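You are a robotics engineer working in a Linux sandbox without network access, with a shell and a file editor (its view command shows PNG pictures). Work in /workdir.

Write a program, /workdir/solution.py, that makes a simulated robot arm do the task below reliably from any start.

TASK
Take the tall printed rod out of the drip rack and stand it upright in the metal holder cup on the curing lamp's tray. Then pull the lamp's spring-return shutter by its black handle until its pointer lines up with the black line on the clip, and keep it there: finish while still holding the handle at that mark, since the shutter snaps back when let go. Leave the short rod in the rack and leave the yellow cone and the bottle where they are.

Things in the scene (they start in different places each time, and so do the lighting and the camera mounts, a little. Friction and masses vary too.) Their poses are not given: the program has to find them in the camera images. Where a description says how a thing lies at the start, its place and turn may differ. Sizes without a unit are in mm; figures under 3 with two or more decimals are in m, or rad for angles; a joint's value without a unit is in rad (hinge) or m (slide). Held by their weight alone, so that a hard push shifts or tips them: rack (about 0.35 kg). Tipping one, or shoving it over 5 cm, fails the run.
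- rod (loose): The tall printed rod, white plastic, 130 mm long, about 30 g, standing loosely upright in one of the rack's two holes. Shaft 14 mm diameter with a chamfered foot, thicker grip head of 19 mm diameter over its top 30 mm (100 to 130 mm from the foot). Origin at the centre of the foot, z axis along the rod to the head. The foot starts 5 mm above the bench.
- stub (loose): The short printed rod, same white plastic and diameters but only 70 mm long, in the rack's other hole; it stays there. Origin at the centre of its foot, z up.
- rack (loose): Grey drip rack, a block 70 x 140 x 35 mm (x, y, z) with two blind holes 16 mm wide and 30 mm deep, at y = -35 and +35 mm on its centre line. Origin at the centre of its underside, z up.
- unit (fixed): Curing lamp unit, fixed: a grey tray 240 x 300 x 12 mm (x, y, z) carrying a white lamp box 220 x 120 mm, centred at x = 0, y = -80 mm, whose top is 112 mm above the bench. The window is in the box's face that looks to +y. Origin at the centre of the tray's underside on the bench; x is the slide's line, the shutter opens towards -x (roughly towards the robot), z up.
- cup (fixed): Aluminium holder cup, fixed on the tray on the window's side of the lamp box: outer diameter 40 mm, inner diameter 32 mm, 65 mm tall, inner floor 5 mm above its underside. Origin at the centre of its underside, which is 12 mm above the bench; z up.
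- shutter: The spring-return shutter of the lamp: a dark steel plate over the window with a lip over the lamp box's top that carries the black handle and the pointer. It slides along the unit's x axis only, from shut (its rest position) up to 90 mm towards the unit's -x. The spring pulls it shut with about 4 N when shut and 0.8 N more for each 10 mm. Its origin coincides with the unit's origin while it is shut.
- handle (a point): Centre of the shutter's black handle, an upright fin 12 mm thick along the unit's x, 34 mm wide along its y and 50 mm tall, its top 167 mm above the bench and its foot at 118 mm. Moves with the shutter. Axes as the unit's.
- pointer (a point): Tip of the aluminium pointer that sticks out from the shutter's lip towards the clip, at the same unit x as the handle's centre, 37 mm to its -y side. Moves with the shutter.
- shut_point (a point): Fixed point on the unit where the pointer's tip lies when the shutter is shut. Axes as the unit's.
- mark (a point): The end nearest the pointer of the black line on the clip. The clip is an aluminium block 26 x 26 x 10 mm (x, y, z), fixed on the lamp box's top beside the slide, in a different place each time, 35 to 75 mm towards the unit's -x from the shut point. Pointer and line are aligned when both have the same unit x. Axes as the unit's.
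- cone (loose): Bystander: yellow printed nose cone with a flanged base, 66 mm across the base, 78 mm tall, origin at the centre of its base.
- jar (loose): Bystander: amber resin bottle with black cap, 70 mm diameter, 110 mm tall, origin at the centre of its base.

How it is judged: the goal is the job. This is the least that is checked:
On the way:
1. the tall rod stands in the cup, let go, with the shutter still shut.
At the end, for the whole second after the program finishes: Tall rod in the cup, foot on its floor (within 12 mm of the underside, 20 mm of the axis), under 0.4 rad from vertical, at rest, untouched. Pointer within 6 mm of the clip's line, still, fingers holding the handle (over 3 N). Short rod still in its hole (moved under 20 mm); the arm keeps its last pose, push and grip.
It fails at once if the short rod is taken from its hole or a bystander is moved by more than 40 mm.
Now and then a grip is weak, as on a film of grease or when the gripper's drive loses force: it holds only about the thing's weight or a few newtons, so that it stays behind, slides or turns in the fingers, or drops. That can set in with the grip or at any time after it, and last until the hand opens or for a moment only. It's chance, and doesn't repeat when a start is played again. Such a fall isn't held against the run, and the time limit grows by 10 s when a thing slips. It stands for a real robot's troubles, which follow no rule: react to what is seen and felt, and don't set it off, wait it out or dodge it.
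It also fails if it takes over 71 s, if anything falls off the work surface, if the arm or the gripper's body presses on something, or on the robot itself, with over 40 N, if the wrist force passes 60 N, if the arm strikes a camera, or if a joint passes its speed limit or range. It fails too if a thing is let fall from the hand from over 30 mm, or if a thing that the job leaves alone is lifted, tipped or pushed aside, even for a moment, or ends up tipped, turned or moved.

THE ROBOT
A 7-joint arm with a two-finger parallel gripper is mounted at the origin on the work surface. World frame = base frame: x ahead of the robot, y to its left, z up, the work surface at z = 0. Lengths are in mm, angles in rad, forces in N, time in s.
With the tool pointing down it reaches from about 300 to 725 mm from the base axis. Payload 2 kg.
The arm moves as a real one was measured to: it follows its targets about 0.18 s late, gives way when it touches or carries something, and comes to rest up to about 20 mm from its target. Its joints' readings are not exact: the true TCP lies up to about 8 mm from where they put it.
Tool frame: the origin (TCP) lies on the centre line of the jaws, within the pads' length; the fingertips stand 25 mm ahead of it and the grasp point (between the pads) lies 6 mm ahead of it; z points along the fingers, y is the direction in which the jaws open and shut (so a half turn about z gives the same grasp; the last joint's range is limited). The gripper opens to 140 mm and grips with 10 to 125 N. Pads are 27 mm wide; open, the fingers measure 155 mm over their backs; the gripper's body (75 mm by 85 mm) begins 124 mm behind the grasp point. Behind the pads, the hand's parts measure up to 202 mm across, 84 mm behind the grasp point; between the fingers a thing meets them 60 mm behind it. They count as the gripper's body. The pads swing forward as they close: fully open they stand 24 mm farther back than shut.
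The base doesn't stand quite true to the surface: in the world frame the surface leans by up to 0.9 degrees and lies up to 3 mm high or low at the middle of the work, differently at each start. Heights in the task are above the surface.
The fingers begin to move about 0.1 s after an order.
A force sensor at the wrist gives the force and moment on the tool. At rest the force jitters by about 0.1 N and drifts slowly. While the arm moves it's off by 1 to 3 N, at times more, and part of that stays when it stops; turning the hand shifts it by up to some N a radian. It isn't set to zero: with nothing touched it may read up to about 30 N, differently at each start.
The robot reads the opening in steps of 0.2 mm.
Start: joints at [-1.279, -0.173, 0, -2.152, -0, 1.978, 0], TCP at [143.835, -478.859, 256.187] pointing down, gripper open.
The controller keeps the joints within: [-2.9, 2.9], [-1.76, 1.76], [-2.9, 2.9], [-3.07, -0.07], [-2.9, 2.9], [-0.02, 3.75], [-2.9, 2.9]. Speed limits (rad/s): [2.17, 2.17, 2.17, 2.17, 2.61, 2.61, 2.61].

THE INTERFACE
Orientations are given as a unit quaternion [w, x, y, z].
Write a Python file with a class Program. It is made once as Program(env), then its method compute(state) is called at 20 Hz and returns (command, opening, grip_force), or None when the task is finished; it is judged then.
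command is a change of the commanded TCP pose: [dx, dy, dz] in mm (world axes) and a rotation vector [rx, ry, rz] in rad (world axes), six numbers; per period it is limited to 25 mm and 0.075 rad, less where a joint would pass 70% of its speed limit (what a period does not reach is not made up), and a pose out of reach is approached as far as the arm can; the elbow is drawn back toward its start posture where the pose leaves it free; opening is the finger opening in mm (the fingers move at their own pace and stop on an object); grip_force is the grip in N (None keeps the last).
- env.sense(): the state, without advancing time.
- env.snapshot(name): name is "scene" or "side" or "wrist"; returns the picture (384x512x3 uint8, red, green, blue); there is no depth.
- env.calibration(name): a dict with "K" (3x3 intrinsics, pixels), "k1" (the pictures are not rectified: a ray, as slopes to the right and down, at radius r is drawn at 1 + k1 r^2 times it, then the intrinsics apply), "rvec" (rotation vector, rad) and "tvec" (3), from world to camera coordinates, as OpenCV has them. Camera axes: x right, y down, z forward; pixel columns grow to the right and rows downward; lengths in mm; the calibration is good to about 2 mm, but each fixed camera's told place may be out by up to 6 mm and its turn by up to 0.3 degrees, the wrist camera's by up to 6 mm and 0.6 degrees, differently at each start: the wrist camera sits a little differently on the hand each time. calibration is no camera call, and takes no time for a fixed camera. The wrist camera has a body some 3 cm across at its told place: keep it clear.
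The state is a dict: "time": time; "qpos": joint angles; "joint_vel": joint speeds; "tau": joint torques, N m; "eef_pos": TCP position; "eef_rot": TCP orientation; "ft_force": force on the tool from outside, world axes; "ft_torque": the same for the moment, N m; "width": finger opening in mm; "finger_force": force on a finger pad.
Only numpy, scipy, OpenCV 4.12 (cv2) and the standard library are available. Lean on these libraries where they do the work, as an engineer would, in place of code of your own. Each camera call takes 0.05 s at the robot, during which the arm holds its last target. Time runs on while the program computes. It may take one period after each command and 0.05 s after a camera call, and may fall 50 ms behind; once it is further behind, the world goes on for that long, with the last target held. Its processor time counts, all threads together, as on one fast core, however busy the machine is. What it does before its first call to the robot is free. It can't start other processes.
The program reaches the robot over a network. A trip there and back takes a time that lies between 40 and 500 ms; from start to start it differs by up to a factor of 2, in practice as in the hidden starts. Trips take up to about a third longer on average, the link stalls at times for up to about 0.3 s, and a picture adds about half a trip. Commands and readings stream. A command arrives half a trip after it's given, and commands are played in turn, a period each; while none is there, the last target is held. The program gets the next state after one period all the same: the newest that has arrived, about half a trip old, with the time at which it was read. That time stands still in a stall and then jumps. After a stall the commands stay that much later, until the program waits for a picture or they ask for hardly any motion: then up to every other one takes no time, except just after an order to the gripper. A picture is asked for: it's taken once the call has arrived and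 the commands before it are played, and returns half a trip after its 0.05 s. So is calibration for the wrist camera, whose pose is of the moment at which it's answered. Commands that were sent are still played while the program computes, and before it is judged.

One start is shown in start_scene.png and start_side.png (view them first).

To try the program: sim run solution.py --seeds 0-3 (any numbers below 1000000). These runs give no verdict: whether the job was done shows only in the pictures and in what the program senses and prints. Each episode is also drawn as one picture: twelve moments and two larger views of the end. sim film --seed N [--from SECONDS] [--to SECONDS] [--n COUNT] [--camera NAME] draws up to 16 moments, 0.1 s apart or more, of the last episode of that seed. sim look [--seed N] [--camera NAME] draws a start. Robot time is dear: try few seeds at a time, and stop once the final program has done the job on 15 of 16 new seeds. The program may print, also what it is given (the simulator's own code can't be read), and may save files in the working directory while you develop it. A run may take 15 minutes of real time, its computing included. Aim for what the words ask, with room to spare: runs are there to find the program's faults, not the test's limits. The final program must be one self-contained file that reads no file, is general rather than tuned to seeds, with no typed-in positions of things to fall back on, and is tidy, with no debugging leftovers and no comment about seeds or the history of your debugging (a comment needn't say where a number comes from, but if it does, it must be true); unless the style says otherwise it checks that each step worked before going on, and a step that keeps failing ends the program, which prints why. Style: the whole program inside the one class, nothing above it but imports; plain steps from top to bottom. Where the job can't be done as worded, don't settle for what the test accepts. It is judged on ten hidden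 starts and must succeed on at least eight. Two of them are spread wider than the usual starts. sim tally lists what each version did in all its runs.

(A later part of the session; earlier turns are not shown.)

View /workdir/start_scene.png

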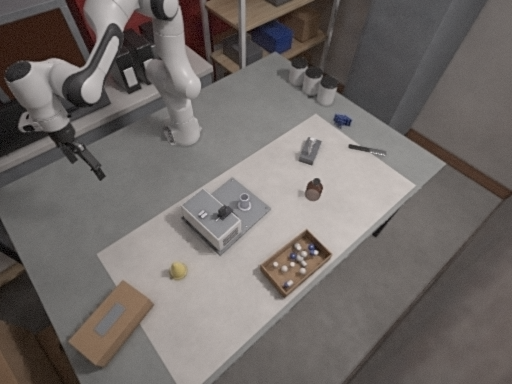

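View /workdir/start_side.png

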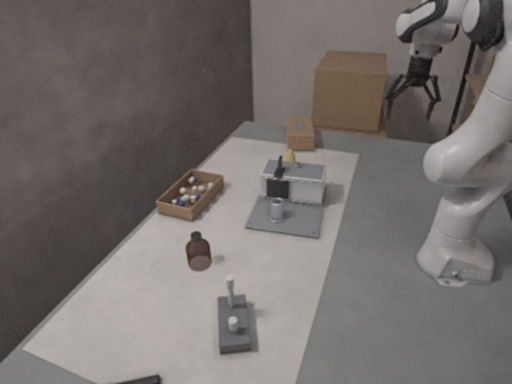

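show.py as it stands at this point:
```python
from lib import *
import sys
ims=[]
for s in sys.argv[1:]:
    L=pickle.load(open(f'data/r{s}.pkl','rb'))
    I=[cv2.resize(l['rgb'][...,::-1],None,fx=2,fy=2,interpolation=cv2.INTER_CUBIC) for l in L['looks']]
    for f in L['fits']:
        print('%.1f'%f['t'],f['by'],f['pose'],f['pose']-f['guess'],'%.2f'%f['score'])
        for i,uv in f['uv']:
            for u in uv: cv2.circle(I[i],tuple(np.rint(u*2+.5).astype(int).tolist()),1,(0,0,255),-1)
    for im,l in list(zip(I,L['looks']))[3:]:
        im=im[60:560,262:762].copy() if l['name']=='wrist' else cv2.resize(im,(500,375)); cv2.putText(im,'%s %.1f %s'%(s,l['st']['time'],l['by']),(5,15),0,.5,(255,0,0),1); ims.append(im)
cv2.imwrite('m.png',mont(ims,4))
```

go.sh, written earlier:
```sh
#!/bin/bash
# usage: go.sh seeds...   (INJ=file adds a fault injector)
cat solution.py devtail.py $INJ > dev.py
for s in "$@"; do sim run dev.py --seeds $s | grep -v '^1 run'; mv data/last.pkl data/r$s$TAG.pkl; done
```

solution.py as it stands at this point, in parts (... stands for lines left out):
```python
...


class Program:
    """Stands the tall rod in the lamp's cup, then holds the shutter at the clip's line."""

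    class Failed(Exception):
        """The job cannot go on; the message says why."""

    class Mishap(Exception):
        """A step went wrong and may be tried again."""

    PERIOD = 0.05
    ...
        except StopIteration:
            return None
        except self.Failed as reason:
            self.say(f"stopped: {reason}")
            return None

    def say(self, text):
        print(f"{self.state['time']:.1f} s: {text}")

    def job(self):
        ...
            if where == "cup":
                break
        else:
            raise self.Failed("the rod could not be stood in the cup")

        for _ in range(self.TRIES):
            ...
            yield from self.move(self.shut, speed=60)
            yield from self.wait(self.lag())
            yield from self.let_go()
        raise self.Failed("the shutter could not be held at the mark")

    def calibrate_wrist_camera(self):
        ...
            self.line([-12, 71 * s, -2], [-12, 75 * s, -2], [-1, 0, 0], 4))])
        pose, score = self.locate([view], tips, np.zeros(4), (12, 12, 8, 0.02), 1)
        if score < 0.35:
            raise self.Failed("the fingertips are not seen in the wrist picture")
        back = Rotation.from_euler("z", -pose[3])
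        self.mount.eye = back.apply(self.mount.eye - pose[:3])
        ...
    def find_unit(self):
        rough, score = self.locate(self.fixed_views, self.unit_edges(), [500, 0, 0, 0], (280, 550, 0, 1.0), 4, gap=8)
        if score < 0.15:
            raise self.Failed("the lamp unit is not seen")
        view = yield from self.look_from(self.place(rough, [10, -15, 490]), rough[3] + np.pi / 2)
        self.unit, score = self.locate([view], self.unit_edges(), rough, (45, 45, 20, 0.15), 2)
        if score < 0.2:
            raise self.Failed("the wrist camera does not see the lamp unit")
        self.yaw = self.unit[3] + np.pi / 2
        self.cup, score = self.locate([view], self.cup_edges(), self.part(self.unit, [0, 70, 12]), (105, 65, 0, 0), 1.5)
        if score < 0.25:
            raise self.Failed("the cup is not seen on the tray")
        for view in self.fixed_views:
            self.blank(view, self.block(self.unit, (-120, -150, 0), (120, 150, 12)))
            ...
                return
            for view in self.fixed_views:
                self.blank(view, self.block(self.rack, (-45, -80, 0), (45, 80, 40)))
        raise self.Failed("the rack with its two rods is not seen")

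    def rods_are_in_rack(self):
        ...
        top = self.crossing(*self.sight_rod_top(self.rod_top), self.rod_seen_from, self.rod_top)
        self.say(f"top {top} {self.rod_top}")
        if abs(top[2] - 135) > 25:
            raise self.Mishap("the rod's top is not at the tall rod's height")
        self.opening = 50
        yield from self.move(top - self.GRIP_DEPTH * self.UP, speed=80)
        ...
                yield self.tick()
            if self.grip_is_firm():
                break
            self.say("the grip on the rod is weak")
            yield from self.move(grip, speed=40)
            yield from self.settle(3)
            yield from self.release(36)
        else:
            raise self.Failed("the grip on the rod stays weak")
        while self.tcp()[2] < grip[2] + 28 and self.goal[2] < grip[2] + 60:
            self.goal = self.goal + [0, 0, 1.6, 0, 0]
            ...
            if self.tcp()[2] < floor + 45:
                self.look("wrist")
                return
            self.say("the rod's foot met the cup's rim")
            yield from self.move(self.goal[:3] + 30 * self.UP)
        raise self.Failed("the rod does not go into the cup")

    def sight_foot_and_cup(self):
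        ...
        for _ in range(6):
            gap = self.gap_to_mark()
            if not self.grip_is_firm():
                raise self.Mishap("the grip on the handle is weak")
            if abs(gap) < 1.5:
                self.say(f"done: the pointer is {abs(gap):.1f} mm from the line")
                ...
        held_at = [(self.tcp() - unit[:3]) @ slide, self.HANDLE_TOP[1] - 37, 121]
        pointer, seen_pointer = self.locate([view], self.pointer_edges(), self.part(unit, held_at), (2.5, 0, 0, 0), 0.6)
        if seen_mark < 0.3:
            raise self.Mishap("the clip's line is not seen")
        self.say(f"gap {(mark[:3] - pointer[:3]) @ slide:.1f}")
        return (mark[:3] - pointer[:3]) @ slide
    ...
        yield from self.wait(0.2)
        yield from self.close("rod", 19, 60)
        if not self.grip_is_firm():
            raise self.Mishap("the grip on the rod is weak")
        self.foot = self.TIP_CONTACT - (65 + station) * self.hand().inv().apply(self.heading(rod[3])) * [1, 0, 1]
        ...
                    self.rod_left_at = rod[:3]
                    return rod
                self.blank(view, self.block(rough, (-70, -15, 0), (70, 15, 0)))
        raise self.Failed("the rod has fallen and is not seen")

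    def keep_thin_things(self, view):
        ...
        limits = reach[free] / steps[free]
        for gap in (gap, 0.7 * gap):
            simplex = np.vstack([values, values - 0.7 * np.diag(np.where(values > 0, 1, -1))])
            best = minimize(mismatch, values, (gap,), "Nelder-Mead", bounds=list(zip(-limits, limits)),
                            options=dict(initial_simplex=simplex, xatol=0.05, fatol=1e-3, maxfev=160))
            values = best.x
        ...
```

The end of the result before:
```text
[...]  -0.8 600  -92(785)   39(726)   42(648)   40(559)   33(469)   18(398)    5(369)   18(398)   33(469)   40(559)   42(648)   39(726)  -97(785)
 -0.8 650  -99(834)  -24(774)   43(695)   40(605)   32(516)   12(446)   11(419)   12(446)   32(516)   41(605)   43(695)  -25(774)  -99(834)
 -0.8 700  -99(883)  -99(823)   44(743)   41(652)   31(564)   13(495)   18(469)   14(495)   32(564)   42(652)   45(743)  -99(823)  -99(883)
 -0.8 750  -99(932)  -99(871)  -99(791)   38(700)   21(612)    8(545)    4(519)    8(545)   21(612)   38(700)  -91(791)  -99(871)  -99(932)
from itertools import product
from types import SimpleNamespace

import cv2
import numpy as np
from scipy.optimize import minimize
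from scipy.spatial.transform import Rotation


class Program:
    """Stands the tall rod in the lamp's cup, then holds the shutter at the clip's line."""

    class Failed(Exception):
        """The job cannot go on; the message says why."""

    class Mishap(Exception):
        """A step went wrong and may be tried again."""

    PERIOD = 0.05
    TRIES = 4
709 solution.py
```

```bash
cd /workdir; cat > solution.py <<'E'
from itertools import product
from types import SimpleNamespace

import cv2
import numpy as np
from scipy.optimize import minimize
from scipy.spatial.transform import Rotation


class Program:
    """Stands the tall rod in the lamp's cup, then holds the shutter at the clip's line.

    The steps are generators that yield one command per period; job() lists them in order.
    A thing's pose is (x, y, z, yaw); the hand's goal is (x, y, z, yaw, pitch), with pitch 0
    pointing straight down. Things are found by fitting their edges to the pictures.
    """

    class Failed(Exception):
        """The job cannot go on; the message says why."""

    class Mishap(Exception):
        """A step went wrong and may be tried again."""

    PERIOD = 0.05
    TRIES = 4
    UP = np.array([0.0, 0.0, 1.0])
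    WORKSPACE = np.array([500.0, 0.0, 0.0, 0.0])  # middle of the area that is searched
    HANDLE_TOP = np.array([45.0, -55.0, 167.0])   # in the unit's frame, shutter shut
    GRIP_DEPTH = 17.0                             # TCP below the top of the standing rod
    TIP_CONTACT = np.array([0.0, 0.0, 20.0])      # where a lying rod is held, tool frame
    TILT = np.pi / 4                              # pitch at which a lying rod is taken by its head
    # Balls (x, y, z, radius; tool frame) around the slightly open fingers, and around hand, camera and wrist.
    FINGER_BALLS = ((0, 22, 12, 13), (0, -22, 12, 13), (0, 28, -25, 16), (0, -28, -25, 16))
    HAND_BALLS = ((0, 55, -80, 24), (0, -55, -80, 24), (0, 0, -150, 55), (-65, -6, -199, 28),
                  (0, 0, -240, 60), (0, 0, -330, 95))

    def __init__(self, env):
        self.env = env
        self.opening, self.grip_force = 140.0, 40.0
        self.held = None
        self.trip = 0.5
        self.steps = self.job()

    def compute(self, state):
        self.state = state
        try:
            return next(self.steps), self.opening, self.grip_force
        except StopIteration:
            return None
        except self.Failed as reason:
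            self.say(f"stopped: {reason}")
            return None

    def say(self, text):
        print(f"{self.state['time']:.1f} s: {text}")

    # ---- The job

    def job(self):
        self.start_servo()
        self.calibrate_wrist_camera()
        yield from self.find_unit_and_cup()
        yield from self.find_rack()
        yield from self.put_rod_in_cup()
        yield from self.hold_shutter_at_mark()

    # ---- Step 1: look

    def calibrate_wrist_camera(self):
        """Corrects the camera's told place on the hand by where it sees the open fingertips."""
        self.mount = self.camera(self.env.calibration("wrist"))
        self.mount.eye = self.hand().inv().apply(self.mount.eye - self.tcp())
        self.mount.axes = self.hand().inv().apply(self.mount.axes)
        view = self.look("wrist", hide_fingers=False)
        view.eye, view.axes = self.mount.eye, self.mount.axes
        pose, score = self.locate([view], self.fingertip_edges(), np.zeros(4), (12, 12, 9, 0.02), 1)
        if score < 0.3:
            raise self.Failed("the fingertips are not seen in the wrist picture")
        back = Rotation.from_euler("z", -pose[3])
        self.mount.eye = back.apply(self.mount.eye - pose[:3])
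        self.mount.axes = back.apply(self.mount.axes)

    def find_unit_and_cup(self):
        """Finds the unit roughly with the fixed cameras, then it and its cup from above."""
        self.fixed_views = [self.look("scene"), self.look("side")]
        rough, score = self.locate(self.fixed_views, self.unit_edges(), self.WORKSPACE, (250, 550, 0, 1.0), 4, gap=8)
        if score < 0.12:
            raise self.Failed("the lamp unit is not seen")
        view = yield from self.look_from(self.place(rough, [10, -15, 490]), rough[3] + np.pi / 2)
        self.unit, score = self.locate([view], self.unit_edges(), rough, (45, 45, 20, 0.15), 2)
        if score < 0.2:
            raise self.Failed("the wrist camera does not see the lamp unit")
        self.yaw = self.unit[3] + np.pi / 2  # jaws along the slide, camera on the clip's side
        tray = self.part(self.unit, [0, 70, 12])
        self.cup, score = self.locate([view], self.cup_edges(), tray, (100, 60, 0, 0), 1.5)
        if score < 0.35:
            raise self.Failed("the cup is not seen on the tray")

    def find_rack(self):
        """Visits the best dark blocks beside the unit until one has the two rods in it."""
        for view in self.fixed_views:
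            self.blank(view, self.block(self.unit, (-120, -150, 0), (120, 150, 12)))
            self.blank(view, self.block(self.unit, (-110, -140, 0), (110, -10, 167)))
        for _ in range(self.TRIES):
            self.rack, score = self.locate(self.fixed_views, self.rack_edges(), self.WORKSPACE,
                                           (260, 650, 0, np.pi / 2), 5, gap=10)
            if score < 0.25:
                break
            if (yield from self.rods_are_in_rack()):
                return
            for view in self.fixed_views:
                self.blank(view, self.block(self.rack, (-45, -80, 0), (45, 80, 40)))
        raise self.Failed("the rack with its two rods is not seen")

    def rods_are_in_rack(self):
        """Looks down on the rack for two white discs; the larger is the tall rod's top."""
        view = yield from self.look_from(np.r_[self.rack[:2], 415] + 10 * self.heading(self.yaw), self.yaw)
        search = SimpleNamespace(**{**vars(view), "shade": view.shade.copy()})
        disc, rays = self.circle(9.5, 0, -1), []
        for _ in range(2):
            top, _ = self.locate([search], disc, self.part(self.rack, [0, 0, 105]), (40, 75, 0, 0), 1, gap=1.6)
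            self.blank(search, self.block(top, (-25, -25, 0), (25, 25, 0)))
            rays.append((top[:3] - view.eye) / (top[2] - view.eye[2]))
        fits = [[self.locate([view], disc, np.r_[view.eye + ray * (z - view.eye[2]), 0], (4, 4, 12, 0), 0.8)
                 for ray, z in zip(order, (135, 75))] for order in (rays, rays[::-1])]
        (tall, tall_score), (short, short_score) = max(fits, key=lambda fit: fit[0][1] + fit[1][1])
        apart = tall[:2] - short[:2]
        if min(tall_score, short_score) < 0.2 or abs(np.hypot(*apart) - 70) > 14:
            return False
        self.rack = np.r_[(tall[:2] + short[:2]) / 2, 0, np.arctan2(-apart[0], apart[1])]
        self.rod_top, self.rod_seen_from = tall[:3], view.eye
        return True

    # ---- Step 2: the rod

    def put_rod_in_cup(self):
        in_rack = True
        for _ in range(self.TRIES):
            try:
                yield from self.take_rod_from_rack() if in_rack else self.take_fallen_rod()
                yield from self.stand_rod_in_cup()
            except self.Mishap as mishap:
                self.say(mishap)
            yield from self.let_go_and_rise()
            if self.distance(self.rod_left_at, self.cup) < 50 and (yield from self.rod_is_in_cup()):
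                self.say("the rod stands in the cup")
                return
            in_rack = in_rack and self.distance(self.rod_left_at, self.rod_top) < 50
            in_rack = in_rack and (yield from self.rods_are_in_rack())
        raise self.Failed("the rod could not be stood in the cup")

    def take_rod_from_rack(self):
        self.rod_left_at = self.rod_top
        self.opening = 70
        # A second view from the same height gives the top's height; a third, from close by, centres the jaws.
        yield from self.move(np.r_[self.rod_top[:2], self.goal[2]])
        yield from self.settle(6)
        top = self.crossing(*self.sight_rod_top(self.rod_top), self.rod_seen_from, self.rod_top)
        if abs(top[2] - 135) > 25:
            raise self.Mishap("the rod's top is not at the tall rod's height")
        self.opening = 50
        yield from self.move(top - self.GRIP_DEPTH * self.UP, speed=80)
        yield from self.settle(7)
        grip = self.sight_rod_top(top)[1] - self.GRIP_DEPTH * self.UP
        self.opening = 36
        yield from self.move(grip)
        yield from self.settle((2.5, 1.0, 4))
        self.foot = np.array([0, 0, 130 - self.GRIP_DEPTH])
        self.upright = (self.yaw, 0)

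        # While the foot is still in the hole, a weak grip is answered by setting down and gripping anew.
        for _ in range(self.TRIES):
            yield from self.close_on("rod", 19, 40)
            while self.goal[2] < grip[2] + 28 and self.grip_is_firm():
                yield self.creep(28)
            if self.grip_is_firm():
                break
            self.say("the grip on the rod is weak")
            yield from self.move(grip, speed=40)
            yield from self.settle(3)
            yield from self.release(36)
        else:
            raise self.Failed("the grip on the rod stays weak")
        while self.tcp()[2] < grip[2] + 28 and self.goal[2] < grip[2] + 60:
            yield self.creep(32)
        yield from self.move(grip + 130 * self.UP)
        yield from self.wait(0.1)

    def sight_rod_top(self, expected):
        """Returns the camera's place and where it sees the rod's top, taken at the expected height."""
        view = self.look("wrist")
        top, score = self.locate([view], self.circle(9.5, 0), np.r_[expected, 0], (7, 7, 0, 0), 0.8)
        return view.eye, top[:3] if score > 0.3 else expected

    def stand_rod_in_cup(self):
        """Aims the foot, as seen in the hand, at the cup and lowers it to the floor by touch."""
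        yaw, pitch = self.upright
        for nudge in (0, -8, 8, -16, 16):  # along the pads, the only way the rod can turn in the fingers
            for _ in range(3):
                foot = self.attitude(yaw, pitch).apply(self.foot)
                yield from self.move(self.cup[:3] + 110 * self.UP - foot, yaw, pitch)
                yield from self.settle(6)
                miss = self.sight_foot_and_cup()
                foot = self.attitude(yaw, pitch).apply(self.foot)
                lean = np.arctan2(foot @ self.heading(yaw), -foot[2])
                if abs(lean) > 0.09:
                    pitch += lean
                elif miss < 12:
                    break
            foot = self.attitude(yaw, pitch).apply(self.foot)
            yield from self.move(self.cup[:3] + 106 * self.UP - foot + nudge * self.heading(yaw), yaw, pitch)
            yield from self.settle((3, 3, 8))
            floor = self.cup[2] + 5 - foot[2]
            yield from self.lower_to_touch(floor)
            if self.tcp()[2] < floor + 45:
                return
            self.say("the rod's foot met the cup's rim")
            yield from self.move(self.goal[:3] + 30 * self.UP)
        raise self.Failed("the rod does not go into the cup")

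    def sight_foot_and_cup(self):
        """Updates the cup's place and the foot's place in the hand; returns how far apart they are."""
        view = self.look("wrist")
        cup, score = self.locate([view], self.cup_edges(), self.cup, (20, 20, 0, 0), 1)
        if score > 0.35:
            self.cup = cup
        expected = np.r_[self.tcp() + self.hand().apply(self.foot), self.goal[3]]
        foot, score = self.locate([view], self.foot_edges(), expected, (20, 4, 0, 0), 0.8, gap=1.2)
        if score > 0.2:
            self.foot = self.hand().inv().apply(foot[:3] - self.tcp())
        return self.distance(self.tcp() + self.hand().apply(self.foot), self.cup)

    def rod_is_in_cup(self):
        """Looks at a slant for the rod's top above the cup: as a clear disc, or sticking out past the cup."""
        for eye in ([-90, 0, 420], [30, -80, 420]):
            view = yield from self.look_from(self.place(self.cup, eye), self.yaw)
            search = ([view], self.circle(9.5, 0, -1), self.part(self.cup, [0, 0, 133]), (34, 34, 0, 0), 0.8)
            if self.locate(*search)[1] > 0.4:
                return True
            self.blank(view, self.place(self.cup, np.vstack([self.circle(36, 0), self.circle(26, 65)])[:, :3]))
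            if self.locate(*search)[1] > 0.2:
                return True
            self.opening = 100
        return False

    # ---- Step 3: the shutter

    def hold_shutter_at_mark(self):
        for _ in range(self.TRIES):
            try:
                yield from self.grip_handle()
                yield from self.pull_to_mark()
                return
            except self.Mishap as mishap:
                self.say(mishap)
            if self.held:
                yield from self.slide_by((self.shut - self.tcp()) @ self.heading(self.unit[3]), 3)
            yield from self.let_go_and_rise()
        raise self.Failed("the shutter could not be held at the mark")

    def grip_handle(self):
        self.opening = 70
        yield from self.move(self.place(self.unit, self.HANDLE_TOP) + 55 * self.UP, self.yaw, 0)
        yield from self.settle(6)
        view = self.look("wrist")
        self.unit, _ = self.locate([view], self.panel_edges(), self.unit, (14, 14, 10, 0.04), 1)
        top, score = self.locate([view], self.handle_edges(), self.part(self.unit, self.HANDLE_TOP), (10, 6, 0, 0), 0.8)
        if score < 0.2:
            raise self.Mishap("the handle is not seen")
        self.shut = top[:3] - 8 * self.UP
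        self.opening = 50
        yield from self.move(self.shut, self.unit[3] + np.pi / 2, speed=70)
        self.opening = 32
        yield from self.settle((3, 1.5, 4))
        yield from self.close_on("handle", 12, 60)

    def pull_to_mark(self):
        for tolerance in (1.5, 1.5, 2, 2.5, 3):
            gap = self.gap_to_mark()
            if not self.grip_is_firm():
                raise self.Mishap("the grip on the handle is weak")
            if abs(gap) < tolerance:
                self.say(f"holding the handle with the pointer {abs(gap):.1f} mm from the line")
                return
            yield from self.slide_by(gap, 0.8)
        raise self.Mishap("the pointer does not come to rest at the line")

    def gap_to_mark(self):
        """The way from the pointer to the clip's line along the unit's x, both seen in one picture."""
        view = self.look("wrist")
        unit, _ = self.locate([view], self.panel_edges(), self.unit, (8, 8, 8, 0.03), 1)
        slide = self.heading(unit[3])
        shut_x, handle_y, _ = self.HANDLE_TOP
        mid_range = self.part(unit, [shut_x - 55, handle_y - 52, 122])
        mark, score = self.locate([view], self.clip_edges(), mid_range, (32, 3, 0, 0), 0.8)
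        if score < 0.3:
            raise self.Mishap("the clip's line is not seen")
        between_jaws = self.part(unit, [(self.tcp() - unit[:3]) @ slide, handle_y - 37, 121])
        pointer, score = self.locate([view], self.pointer_edges(), between_jaws, (2.5, 0, 0, 0), 0.6)
        if score < 0.3:  # too faint to see, but it is in line with the gripped handle
            pointer = between_jaws
        return (mark[:3] - pointer[:3]) @ slide

    def slide_by(self, way, tolerance):
        """Moves the gripped handle along its slide and lets it come to rest under a steady pull."""
        slide = self.heading(self.unit[3])
        self.gain[:3, :3] = np.outer(slide, slide)
        yield from self.move(self.goal[:3] + slide * (way + (self.tcp() - self.goal[:3]) @ slide), speed=35)
        yield from self.settle(tolerance, patience=3)
        self.gain[:] = 0
        yield from self.wait(0.2 + self.lag())

    # ---- If the rod has fallen

    def take_fallen_rod(self):
        """Takes the lying rod by its head with a tilted hand; tilting the other way then stands it up."""
        rod = yield from self.find_fallen_rod()
        obstacles = self.obstacles()
        if not self.can_take_by_head(rod, obstacles):
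            rod = yield from self.lay_rod_in_the_open(rod, obstacles)
        bearing = np.arctan2(self.cup[1], self.cup[0])
        yaws = [yaw for yaw in bearing + np.linspace(-2, 2, 21)
                if self.tilted_hand_fits(np.r_[self.cup[:3] + 130 * self.UP, yaw, -self.TILT], obstacles)]
        if not yaws:
            raise self.Failed("the tilted hand cannot reach the cup")
        yaw = self.unwound(rod[3], rod)
        self.upright = (min(yaws, key=lambda other: abs(other - (yaw + self.yaw) / 2)), self.TILT - np.pi / 2)
        yield from self.pick_lying_rod(rod, 48, yaw, self.TILT)
        self.foot = self.TIP_CONTACT - 113 * self.attitude(yaw, self.TILT).inv().apply(self.heading(yaw))
        yield from self.move(np.r_[self.goal[:2], 200], speed=150)

    def find_fallen_rod(self):
        """Searches from high above around where the rod was lost. Its pose has x from middle to head."""
        self.opening = 140
        for shift in (0, 200, -200):
            spot = self.rod_left_at + shift * self.heading(self.yaw)
            view = yield from self.look_from(np.r_[spot[:2], 540], self.yaw)
            self.keep_thin_things(view)
            for _ in range(2):
                rough, score = self.locate([view], self.lying_rod_edges(), np.r_[view.eye[:2], 12, self.yaw],
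                                           (190, 280, 0, np.pi), 2.2)
                if score < 0.22:
                    break
                rod = yield from self.sight_lying_rod(rough, self.yaw)
                if rod is not None:
                    return rod
                self.blank(view, self.block(rough, (-90, -12, 0), (90, 12, 0)))
        raise self.Failed("the rod has fallen and is not seen")

    def sight_lying_rod(self, rough, yaw):
        """Looks closely for the rod and tells its head from its foot; None if it is not there."""
        self.opening = 140
        view = yield from self.look_from(np.r_[rough[:2], 400], yaw)
        self.keep_thin_things(view)
        z = self.unit[2] + 8.5 + 12 * self.on_tray(self.place(rough, [[-50, 0, 0], [50, 0, 0]])).mean()
        fits = [self.locate([view], self.lying_rod_edges(), np.r_[rough[:2], z, rough[3] + turn],
                            (45, 35, 0, 0.2), 1, gap=1.6) for turn in (0, np.pi)]
        rod, score = max(fits, key=lambda fit: fit[1])
        if score < 0.28:
            return None
        self.rod_left_at = rod[:3]
        return rod

    def can_take_by_head(self, rod, obstacles):
        ground = self.on_tray(self.block(rod, (-65, -35, 0), (70, 35, 0)))
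        goal = self.grasp(rod, 48, self.unwound(rod[3], rod), self.TILT)
        return ground.all() == ground.any() and self.tilted_hand_fits(goal, obstacles)

    def lay_rod_in_the_open(self, rod, obstacles):
        """Moves the lying rod, gripped from straight above, to where it can be taken by its head."""
        with_tray = np.vstack([obstacles, self.top_face(self.unit, (-120, -150), (120, 150), 12)])
        grips = []
        for station in (5, -15, 25, -35, 48):
            around = obstacles if self.on_tray(self.place(rod, [[station, 0, 0]]))[0] else with_tray
            grips.append((min(self.clearance(self.grasp(rod, station, rod[3], 0), around), 12), station))
        room, station = max(grips, key=lambda grip: grip[0])
        if room < -4 or not 290 < np.hypot(*rod[:2]) < 750:
            raise self.Failed("the fallen rod lies where the fingers cannot take it")

        plans = []
        shifts = np.arange(-200, 201, 50)
        for dx, dy, slant in product(shifts, shifts, (-1.7, -1.2, 1.2, 1.7)):
            x, y = rod[:2] + [dx, dy]
            spot = np.array([x, y, self.unit[2] + 8.5, np.arctan2(y, x) + slant])
            along = self.place(spot, [[-60, 0, 0], [0, 0, 0], [60, 0, 0]])
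            if (400 < np.hypot(x, y) < 620 and np.linalg.norm((along[:, None] - with_tray)[..., :2], axis=2).min() > 55
                    and self.can_take_by_head(spot, obstacles)):
                for flip in (0, np.pi):
                    start, end = self.unwound(rod[3] + flip, rod), self.unwound(spot[3] + flip, spot)
                    turning = np.abs(np.diff([self.goal[3], start, end, spot[3], self.yaw])).sum()
                    if abs(start - np.arctan2(rod[1], rod[0])) < 2.5:
                        plans.append((turning + np.hypot(dx, dy) / 200, start, end, spot))
        if not plans:
            raise self.Failed("there is no free place to lay the fallen rod")
        _, start, end, spot = min(plans, key=lambda plan: plan[0])

        yield from self.pick_lying_rod(rod, station, start, 0)
        goal = self.grasp(spot, station, end, 0)
        yield from self.move(np.r_[self.goal[:2], 165])
        yield from self.move(np.r_[goal[:2], 165], end)
        yield from self.move(goal[:3] + 25 * self.UP)
        yield from self.wait(self.lag())
        yield from self.lower_to_touch(goal[2])
        yield from self.let_go_and_rise(190)
        rod = yield from self.sight_lying_rod(spot, spot[3])
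        if rod is None:
            raise self.Mishap("the rod has rolled away")
        return rod

    def pick_lying_rod(self, rod, station, yaw, pitch):
        """Grips the rod at a station along it, after feeling for the surface with the fingertips."""
        self.opening = 60
        grip = self.grasp(rod, station, yaw, pitch)[:3]
        yield from self.move(np.r_[grip[:2], 190], yaw, pitch)
        self.opening = 38
        yield from self.move(grip + 42 * self.UP, speed=130)
        yield from self.settle(6)
        near, score = self.locate([self.look("wrist")], self.lying_rod_edges(), rod, (12, 14, 0, 0.1), 1, gap=1.6)
        if score > 0.15:
            grip = self.grasp(near, station, yaw, pitch)[:3]
        yield from self.move(grip + 34 * self.UP)
        yield from self.settle(4)
        yield from self.lower_to_touch(grip[2] + 5)
        yield from self.move(self.goal[:3] + 4 * self.UP)
        yield from self.close_on("rod", 19, 60)
        if not self.grip_is_firm():
            raise self.Mishap("the grip on the fallen rod is weak")

    def grasp(self, rod, station, yaw, pitch):
        return np.r_[self.place(rod, [station, 0, 0]) - self.attitude(yaw, pitch).apply(self.TIP_CONTACT), yaw, pitch]

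    def tilted_hand_fits(self, goal, obstacles):
        """Whether the goal is well inside the joints' ranges and the hand touches nothing there."""
        wrist = goal[:3] - self.attitude(*goal[3:]).apply([0, 0, 326])
        return (abs(goal[3] - np.arctan2(goal[1], goal[0])) < 2.2 and 400 < np.hypot(*wrist[:2]) < 700
                and self.clearance(goal, obstacles) > 10)

    def obstacles(self):
        """Points on top of what stands around: coloured things, taken as tall as the bottle, then the known ones."""
        grid = np.stack(np.meshgrid(np.arange(150.0, 950, 8), np.arange(-500.0, 700, 8), [45.0]), -1)[:, :, 0]
        coloured = np.min([self.sample(view, grid, self.warm_pixels(view)) > 0.5 for view in self.fixed_views], axis=0)
        coloured = cv2.dilate(np.uint8(coloured), np.ones((3, 3))) > 0
        return np.vstack([grid[coloured] + 65 * self.UP,
                          self.top_face(self.unit, (-110, -140), (110, -12), 120),
                          self.top_face(self.part(self.unit, self.HANDLE_TOP), (-6, -17), (6, 17), 0),
                          self.top_face(self.cup, (-18, -18), (18, 18), 65),
                          self.top_face(self.rack, (-35, -70), (35, 70), 35),
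                          self.top_face(self.rack, (-10, -45), (10, -25), 75)])

    def clearance(self, goal, obstacles):
        balls = np.array(self.FINGER_BALLS + self.HAND_BALLS, float)
        apart = (goal[:3] + self.attitude(*goal[3:]).apply(balls[:, :3]))[:, None] - obstacles
        apart[..., 2] = np.maximum(apart[..., 2], 0)
        return (np.linalg.norm(apart, axis=2).min(axis=1) - balls[:, 3]).min()

    def on_tray(self, points):
        local = self.place([0, 0, 0, -self.unit[3]], points - self.unit[:3])
        return np.all(abs(local[:, :2]) < [120, 150], axis=1)

    # ---- Gripper

    def close_on(self, name, thickness, force):
        """Closes gently. From then on tick() watches that the thing stays between the fingers."""
        self.grip_force = force
        while self.opening > thickness - 4:
            self.opening -= 2
            yield self.tick()
        self.opening = 0
        if name == "handle":  # the slide holds the hand now, so errors across it cannot be trimmed out
            self.gain[:] = 0
        closed_at = self.state["time"] + self.lag() + 0.05
        while self.state["time"] < closed_at + (0 if self.grip_is_firm() else 0.4):
            yield self.tick()
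        self.held = name

    def grip_is_firm(self):
        return self.state["finger_force"] > 20 and self.state["width"] > 5

    def watch_grip(self):
        if self.state["width"] < 5:
            lost, self.held = self.held, None
            raise self.Mishap(f"the {lost} is not between the fingers")
        if not self.grip_is_firm():
            self.grip_force = 100
        if self.held == "rod" and self.state["finger_force"] > 0.1:
            self.rod_left_at = self.tcp()

    def release(self, opening):
        self.held, self.opening = None, opening
        for _ in range(30):
            yield self.tick()
            if self.state["width"] > opening - 6:
                return
        raise self.Failed("the fingers do not open")

    def let_go_and_rise(self, height=225):
        yield from self.release(46)
        self.gain = np.eye(6)
        yield from self.move(np.r_[self.goal[:2], max(self.goal[2], height)])
        yield from self.wait(0.15)

    # ---- Motion

    def tcp(self):
        return np.array(self.state["eef_pos"])

    def hand(self):
        return Rotation.from_quat(self.state["eef_rot"], scalar_first=True)

    def lag(self):
        """Seconds from giving a command to reading its effect."""
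        return 0.25 + 1.2 * self.trip

    def start_servo(self):
        self.goal = np.r_[self.tcp(), self.hand().as_euler("xyz")[2], 0]
        self.sent = (self.tcp(), self.hand())
        self.trim = np.zeros(6)  # added to the goal to make up for friction and load
        self.gain = np.eye(6)    # the directions in which the trim may change
        self.trail = [(self.goal, self.trim)]
        self.read_at = None

    def tick(self):
        """One period's command. The trim integrates the error that commands under way will not remove."""
        if self.held:
            self.watch_grip()
        self.trail = self.trail[-round(self.lag() / self.PERIOD):]
        due, due_trim = self.trail[0]
        if self.state["time"] != self.read_at:
            self.read_at = self.state["time"]
            error = np.r_[due[:3] - self.tcp(), (self.attitude(*due[3:]) * self.hand().inv()).as_rotvec()]
            error -= self.trim - due_trim
            mm = np.repeat([1, 1 / 300], 3)  # a millimetre, and the turn that counts as much
            travel = np.linalg.norm((self.goal - due) / mm[:5])
            change = 0.17 / (1 + (travel / 25) ** 2) * self.gain @ np.clip(error, -12 * mm, 12 * mm)
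            self.trim = np.clip(self.trim + change, -40 * mm, 40 * mm)
        self.trail.append((self.goal, self.trim))
        target = (self.goal[:3] + self.trim[:3], Rotation.from_rotvec(self.trim[3:]) * self.attitude(*self.goal[3:]))
        command = np.r_[target[0] - self.sent[0], (target[1] * self.sent[1].inv()).as_rotvec()]
        self.sent = target
        return command

    def wait(self, seconds):
        for _ in range(round(seconds / self.PERIOD)):
            yield self.tick()

    def move(self, point, yaw=None, pitch=None, speed=220):
        """Takes the goal smoothly along a straight line, at no more than this mean speed."""
        start = self.goal
        change = np.r_[point, start[3] if yaw is None else yaw, start[4] if pitch is None else pitch] - start
        length = np.linalg.norm(change[:3])
        seconds = max(length / speed, np.sqrt(length / 180), np.linalg.norm(change[3:]) / 0.9, self.PERIOD)
        count = int(np.ceil(seconds / self.PERIOD))
        for share in (1 - np.cos(np.linspace(0, np.pi, count + 1)[1:])) / 2:
            self.goal = start + share * change
            yield self.tick()

    def creep(self, speed):
        """One period's command for going straight up, or down at a negative speed."""
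        self.goal = self.goal + [0, 0, speed * self.PERIOD, 0, 0]
        return self.tick()

    def settle(self, tolerance, patience=2.5):
        """Waits until the hand is still and within the tolerance (tool axes) of its goal."""
        yield from self.wait(self.lag() - 0.1)
        recent = []
        for _ in range(self.TRIES):
            for _ in range(round(patience / self.PERIOD)):
                if self.state["time"] != self.read_at:
                    recent = recent[-3:] + [self.tcp()]
                error = abs(self.hand().inv().apply(self.gain[:3, :3] @ (self.goal[:3] - self.tcp())))
                if len(recent) == 4 and np.ptp(recent, axis=0).max() < 0.7 and np.all(error < tolerance):
                    return
                yield self.tick()
            if np.all(error < np.add(tolerance, 4)):
                return
            if not self.held:  # the controller has cut some commands short: count anew from here
                self.sent, self.trim = (self.tcp(), self.hand()), np.zeros(6)
        raise self.Failed("the arm does not reach its goal")

    def lower_to_touch(self, expected):
        """Goes down until the tool is pushed back, or to a little below the expected TCP height."""
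        self.gain[2, 2] = 0
        at_rest = self.state["ft_force"][2]
        while self.state["ft_force"][2] - at_rest < 3.5 and self.goal[2] > expected - 24:
            yield self.creep(-45 if self.goal[2] > expected + 12 else -18)
        self.goal = np.r_[self.goal[:2], self.tcp()[2] + 1, self.goal[3:]]
        yield from self.wait(0.2)
        self.gain[2, 2] = 1

    # ---- Cameras

    @staticmethod
    def camera(calibration):
        axes = Rotation.from_rotvec(np.ravel(calibration["rvec"])).as_matrix()
        return SimpleNamespace(K=np.array(calibration["K"]), k1=calibration["k1"], axes=axes,
                               eye=-axes.T @ np.ravel(calibration["tvec"]))

    def look(self, name, hide_fingers=True):
        """A view: the camera, its picture and its shade (log brightness, NaN where it is to be ignored)."""
        asked = self.env.sense()["time"]
        picture = self.env.snapshot(name)
        self.state = self.env.sense()
        self.trip = min(self.trip, max((self.state["time"] - asked - 0.05) / 1.5, 0.04))
        grey = cv2.cvtColor(picture, cv2.COLOR_RGB2GRAY).astype(np.float32)
        shade = np.log(cv2.GaussianBlur(grey, (0, 0), 0.7) + 10)
        if name != "wrist":
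            saturation = cv2.cvtColor(cv2.blur(picture, (3, 3)), cv2.COLOR_RGB2HSV)[..., 1]
            shade[saturation > 75] = np.nan
            return SimpleNamespace(**vars(self.camera(self.env.calibration(name))), picture=picture, shade=shade)
        if hide_fingers:
            half = self.state["width"] / 2 - 2
            tip = 25 - 24 * (half / 70) ** 2
            (left, top), (right, _) = self.project(self.mount, [[-16, half, tip], [-16, -half, tip]]).astype(int)
            shade[top:, :left] = shade[top:, right:] = shade[top + 90:] = np.nan
        return SimpleNamespace(K=self.mount.K, k1=self.mount.k1, axes=self.hand().apply(self.mount.axes),
                               eye=self.tcp() + self.hand().apply(self.mount.eye), picture=picture, shade=shade)

    def look_from(self, eye, yaw):
        """Brings the wrist camera as near to a point as the arm easily reaches and returns its view."""
        point = eye - self.attitude(yaw, 0).apply(self.mount.eye)
        radius = np.hypot(*point[:2])
        point[:2] *= np.clip(radius, 320, 700) / radius
        yield from self.move(point, yaw, 0)
        yield from self.settle(15)
        return self.look("wrist")

    @staticmethod
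    def project(view, points):
        rays = (points - view.eye) @ view.axes.T
        x, y = rays[..., 0] / rays[..., 2], rays[..., 1] / rays[..., 2]
        stretch = 1 + view.k1 * np.minimum(x * x + y * y, 2)
        return np.stack([view.K[0, 0] * x * stretch + view.K[0, 2],
                         view.K[1, 1] * y * stretch + view.K[1, 2]], -1).astype(np.float32)

    def sample(self, view, points, image):
        return cv2.remap(image, self.project(view, points), None, cv2.INTER_LINEAR, borderValue=np.nan)

    def blank(self, view, points):
        """Has the view ignore the outline of these points."""
        hull = cv2.convexHull(self.project(view, points).astype(np.int32))
        cv2.fillConvexPoly(view.shade, hull, np.nan)

    @staticmethod
    def warm_pixels(view):
        """1 on amber, yellow and brown things, else 0."""
        red, _, blue = cv2.split(cv2.blur(view.picture, (3, 3)).astype(np.float32) + 10)
        warmth = np.log(red / blue)
        return np.float32(warmth > np.median(warmth) + 0.1)

    def keep_thin_things(self, view):
        """Takes broad areas, coloured things, the lamp box and the rack out of a view's shade."""
        grey = cv2.cvtColor(view.picture, cv2.COLOR_RGB2GRAY)
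        view.shade -= np.log(cv2.medianBlur(grey, 41).astype(np.float32) + 10)
        view.shade[cv2.dilate(self.warm_pixels(view), np.ones((5, 5))) > 0] = np.nan
        self.blank(view, self.block(self.unit, (-120, -150, 0), (120, -8, 120)))
        self.blank(view, self.block(self.rack, (-37, -72, 0), (37, 72, 35)))

    # ---- Fitting edges to views

    def locate(self, views, edges, guess, reach, step, gap=None):
        """The pose within reach (x, y, z, yaw; its own axes) of the guess where the edges fit best, and its score.

        An edge point scores up to 1 by the contrast between the places a gap to either side of it.
        """
        gap = gap or step
        reach = np.array(reach, float)
        steps = step * np.array([1, 1, 2, 1.5 / np.linalg.norm(edges[:, :2], axis=1).max()])
        offset = self.sweep(views, edges, guess, reach, steps, gap)
        free = reach > 0

        def mismatch(values, width):
            offset[free] = values * steps[free]
            pairs = np.stack([edges[:, :3] + s * width * edges[:, 3:6] for s in (1, -1)])
            points = self.place(guess, self.place(offset, pairs))
            total = 0
            for view in views:
                contrast = cv2.patchNaNs(np.subtract(*self.sample(view, points, view.shade)), 0)
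                shown = edges[:, 7] * np.sum((view.eye - points[0]) * (points[0] - points[1]), 1) >= 0
                total += np.where(edges[:, 6], self.vote(contrast, True), self.vote(contrast, False))[shown].mean()
            return -total / len(views)

        values, limits = offset[free] / steps[free], reach[free] / steps[free]
        for width in (gap, 0.7 * gap):
            simplex = np.vstack([values, values - 0.7 * np.diag(np.where(values > 0, 1, -1))])
            best = minimize(mismatch, np.clip(values, -limits, limits), (width,), "Nelder-Mead",
                            bounds=list(zip(-limits, limits)),
                            options=dict(initial_simplex=simplex, xatol=0.05, fatol=1e-3, maxfev=160))
            values = best.x
        offset[free] = values * steps[free]
        return np.r_[self.place(guess, offset[:3]), guess[3] + offset[3]], -best.fun

    def sweep(self, views, edges, guess, reach, steps, gap):
        """Tries every x, y and yaw on a grid, in views rectified to the edges' heights; returns the best offset."""
        step = steps[0]
        nx, ny, _, turns = (reach / steps).astype(int)
        pairs = np.stack([edges[:, :3] + s * gap * edges[:, 3:6] for s in (1, -1)], 1)
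        pad = int(np.linalg.norm(pairs[..., :2], axis=2).max() / step) + 1
        x, y = np.mgrid[-nx - pad:nx + pad + 1, -ny - pad:ny + pad + 1] * step
        flat = self.place(guess, np.stack([x, y, 0 * x], -1))
        planes = {z: [self.sample(view, flat + z * self.UP, view.shade) for view in views] for z in set(edges[:, 2])}
        to_eyes = [[np.float32(view.eye[k] - flat[pad:-pad, pad:-pad, k]) for k in (0, 1)] for view in views]
        best, offset = -np.inf, None
        for yaw in np.arange(-turns, turns + 1) * steps[3]:
            cells = np.rint(self.place([0, 0, 0, yaw], pairs)[..., :2] / step).astype(int) + pad
            normals = self.place([0, 0, 0, guess[3] + yaw], edges[:, 3:6])
            votes = np.zeros((2 * nx + 1, 2 * ny + 1), np.float32)
            for pair, normal, edge in zip(cells.tolist(), normals.tolist(), edges):
                bright, dark = (np.s_[i:i + 2 * nx + 1, j:j + 2 * ny + 1] for i, j in pair)
                for plane, (ex, ey) in zip(planes[edge[2]], to_eyes):
                    contrast = cv2.patchNaNs(plane[bright] - plane[dark], 0)
                    if edge[7]:
                        contrast *= (ex * normal[0] + ey * normal[1] > float(edge[:3] @ edge[3:6])) == (edge[7] > 0)
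                    votes += self.vote(contrast, edge[6])
            if votes.max() > best:
                i, j = np.unravel_index(votes.argmax(), votes.shape)
                best, offset = votes.max(), np.array([(i - nx) * step, (j - ny) * step, 0, yaw])
        return offset

    @staticmethod
    def vote(contrast, signed):
        size = abs(contrast)
        return contrast / (size + 0.15) if signed else size / (size + 0.06)

    # ---- The things' edges
    # A row is a point (3), the direction to its brighter side (3), whether that side is known (1), and whether
    # it counts only from cameras on that side (+1), only from those on the other side (-1), or from all (0).

    @staticmethod
    def line(start, end, brighter, count, signed=True):
        return np.c_[np.linspace(start, end, count), np.tile([*brighter, signed, 0], (count, 1))]

    @staticmethod
    def circle(radius, z, brighter=0):
        """Brighter outside (+1), inside (-1) or on either side (0)."""
        angles = np.linspace(0, 2 * np.pi, 32, endpoint=False)
        out = np.c_[np.cos(angles), np.sin(angles), 0 * angles]
        return np.c_[radius * out + [0, 0, z], out * (brighter or 1), np.full(32, brighter != 0), 0 * angles]

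    def rectangle(self, a, b, z, count, y=0):
        """A dark rectangle with half sides a and b."""
        return np.vstack([edge for s in (1, -1) for edge in (
            self.line([-0.8 * a, y + s * b, z], [0.8 * a, y + s * b, z], [0, s, 0], count),
            self.line([s * a, y - 0.8 * b, z], [s * a, y + 0.8 * b, z], [s, 0, 0], count))])

    def fingertip_edges(self):
        return np.vstack([edge for s in (1, -1) for edge in (
            self.line([-10, 70 * s, -2], [11, 70 * s, -2], [0, -s, 0], 8),
            self.line([13.3, 70 * s, -4], [13.3, 70 * s, -28], [1, 0, 0], 6),
            self.line([-12, 71 * s, -2], [-12, 75 * s, -2], [-1, 0, 0], 4))])

    def panel_edges(self):
        """The grey panel in the white top of the lamp box."""
        return self.rectangle(105, 55, 112, 10, y=-80)

    def unit_edges(self):
        return np.vstack([self.panel_edges(), self.line([-105, 150, 12], [105, 150, 12], [0, 1, 0], 10)]
                         + [self.line([120 * s, 20, 12], [120 * s, 140, 12], [s, 0, 0], 7) for s in (1, -1)])

    def rack_edges(self):
        """The block's outline: its foot on the near sides and its top on the far sides."""
        foot, top = self.rectangle(35, 70, 0, 5), self.rectangle(35, 70, 35, 5)
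        foot[:, 7], top[:, 7] = 1, -1
        return np.vstack([foot, top])

    def cup_edges(self):
        """The rim, outside and inside, and the flange."""
        return np.vstack([self.circle(20, 65), self.circle(16, 65), self.circle(29, 3)])

    def foot_edges(self):
        """The lower end of the upright rod, as seen from above and from -x."""
        rim = self.circle(7, 2, -1)
        sides = [self.line([0, 7 * s, 4], [0, 7 * s, 40], [0, -s, 0], 8) for s in (1, -1)]
        return np.vstack([rim[rim[:, 0] < -1]] * 2 + sides)

    def lying_rod_edges(self):
        return np.vstack([edge for s in (1, -1) for edge in (
            self.line([-61, 6 * s, 0], [31, 6 * s, 0], [0, -s, 0], 18),
            self.line([38, 8.5 * s, 0], [62, 8.5 * s, 0], [0, -s, 0], 8),
            self.line([64.5 * s, -4, 0], [64.5 * s, 4, 0], [-s, 0, 0], 4))])

    def handle_edges(self):
        """The handle's top and the dark lip on which it stands."""
        return np.vstack([edge for s in (1, -1) for edge in (
            self.line([6 * s, -14, 0], [6 * s, 14, 0], [s, 0, 0], 6, signed=False),
            self.line([15 * s, -14, -49], [15 * s, 22, -49], [s, 0, 0], 10),
            self.line([6 * s, -18, -49], [13 * s, -18, -49], [0, -1, 0], 4))])

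    def clip_edges(self):
        """The black line and the outline of the clip's top."""
        return np.vstack([edge for s in (1, -1) for edge in (
            self.line([1.7 * s, -11, 0], [1.7 * s, 11, 0], [s, 0, 0], 16),
            self.line([13 * s, -11, 0], [13 * s, 11, 0], [s, 0, 0], 4, signed=False),
            self.line([-11, 13 * s, 0], [11, 13 * s, 0], [0, s, 0], 4, signed=False))])

    def pointer_edges(self):
        return np.vstack([self.line([2 * s, 2, 0], [2 * s, 14, 0], [-s, 0, 0], 12) for s in (1, -1)])

    # ---- Geometry

    @staticmethod
    def attitude(yaw, pitch):
        return Rotation.from_euler("xyz", [np.pi, pitch, yaw])

    @staticmethod
    def heading(yaw):
        return np.array([np.cos(yaw), np.sin(yaw), 0])

    @staticmethod
    def unwound(yaw, point):
        """The same yaw, counted so that the last joint turns least with the hand at this point."""
        bearing = np.arctan2(point[1], point[0])
        return bearing + (yaw - bearing + np.pi) % (2 * np.pi) - np.pi

    @staticmethod
    def distance(a, b):
        """Horizontal distance."""
        return np.hypot(a[0] - b[0], a[1] - b[1])

    @staticmethod
    def place(pose, points):
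        """Points of a thing at this pose, in the world."""
        c, s = np.cos(pose[3]), np.sin(pose[3])
        return np.asarray(points) @ np.array([[c, s, 0], [-s, c, 0], [0, 0, 1]]) + pose[:3]

    def part(self, pose, point):
        return np.r_[self.place(pose, point), pose[3]]

    def block(self, pose, low, high):
        """The corners of a block."""
        return self.place(pose, list(product(*zip(low, high))))

    def top_face(self, pose, low, high, z):
        """Points spread over a level rectangle."""
        xs, ys = (np.linspace(a, b, (b - a) // 12 + 2) for a, b in zip(low, high))
        return self.place(pose, list(product(xs, ys, [z])))

    @staticmethod
    def crossing(eye, point, other_eye, other_point):
        """The point on one line of sight that is nearest to another."""
        shares = np.linalg.lstsq(np.c_[point - eye, other_eye - other_point], other_eye - eye, rcond=None)[0]
        return eye + shares[0] * (point - eye)
E
cat >> devtail.py <<'E'
    def release(s, opening):
        if s.held == 'rod': s.look('wrist')
        yield from super().release(opening)
E
echo 0.15 > frac.txt; INJ=inj_drop.py TAG=d ./go.sh 4;  python3 show.py 4d | tail -n +14
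```

View /workdir/m.png

```text
seed 4: ran (41.68 s, 0.57 s of it while the program computed)
  peaks (forces smoothed over 0.04 s; joint_speed as a share of its limit): {'wrist_N': 8.44, 'joint_speed': 0.3}
  printed:
    27.5 s: the rod stands in the cup
    40.3 s: holding the handle with the pointer 1.5 mm from the line
seed 4 drawn, picture: /workdir/pics/film_38_4.png
19.8 sight_foot_and_cup [ 624.13 -104.95   12.12   -0.19] [ 0.81 -0.21  0.    0.  ] 0.47
19.8 sight_foot_and_cup [ 622.59 -104.48  122.57    1.38] [ 1.74 -1.91  0.    0.  ] 0.49
27.5 rod_is_in_cup [ 627.63 -102.23  145.12   -0.19] [3.51 2.72 0.   0.  ] 0.51
29.6 grip_handle [ 562.73 -181.71   -1.58   -0.19] [-5.67  3.08 -1.7   0.  ] 0.31
29.6 grip_handle [ 597.94 -244.1   165.42   -0.19] [1.54 0.19 0.   0.  ] 0.55
33.3 gap_to_mark [ 563.37 -178.46    0.3    -0.18] [0.64 3.25 1.88 0.01] 0.27
33.3 gap_to_mark [ 539.25 -283.57  122.3    -0.18] [ 4.8  -1.61  0.    0.  ] 0.75
33.3 gap_to_mark [ 591.85 -277.12  121.3    -0.18] [ 1.46 -0.27  0.    0.  ] 0.60
36.1 gap_to_mark [ 563.01 -185.62   -0.9    -0.18] [ 0.28 -3.91  0.68  0.01] 0.31
36.1 gap_to_mark [ 538.85 -286.92  121.1    -0.18] [5.1  2.11 0.   0.  ] 0.58
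36.1 gap_to_mark [ 538.42 -274.64  120.1    -0.18] [-0.98  0.18  0.    0.  ] 0.09
40.3 gap_to_mark [ 562.95 -185.57   -0.83   -0.18] [ 0.22 -3.85  0.75  0.01] 0.31
40.3 gap_to_mark [ 538.86 -286.89  121.17   -0.18] [4.99 2.14 0.   0.  ] 0.58
40.3 gap_to_mark [ 538.51 -274.62  120.17   -0.18] [-1.06  0.19  0.    0.  ] 0.12
```

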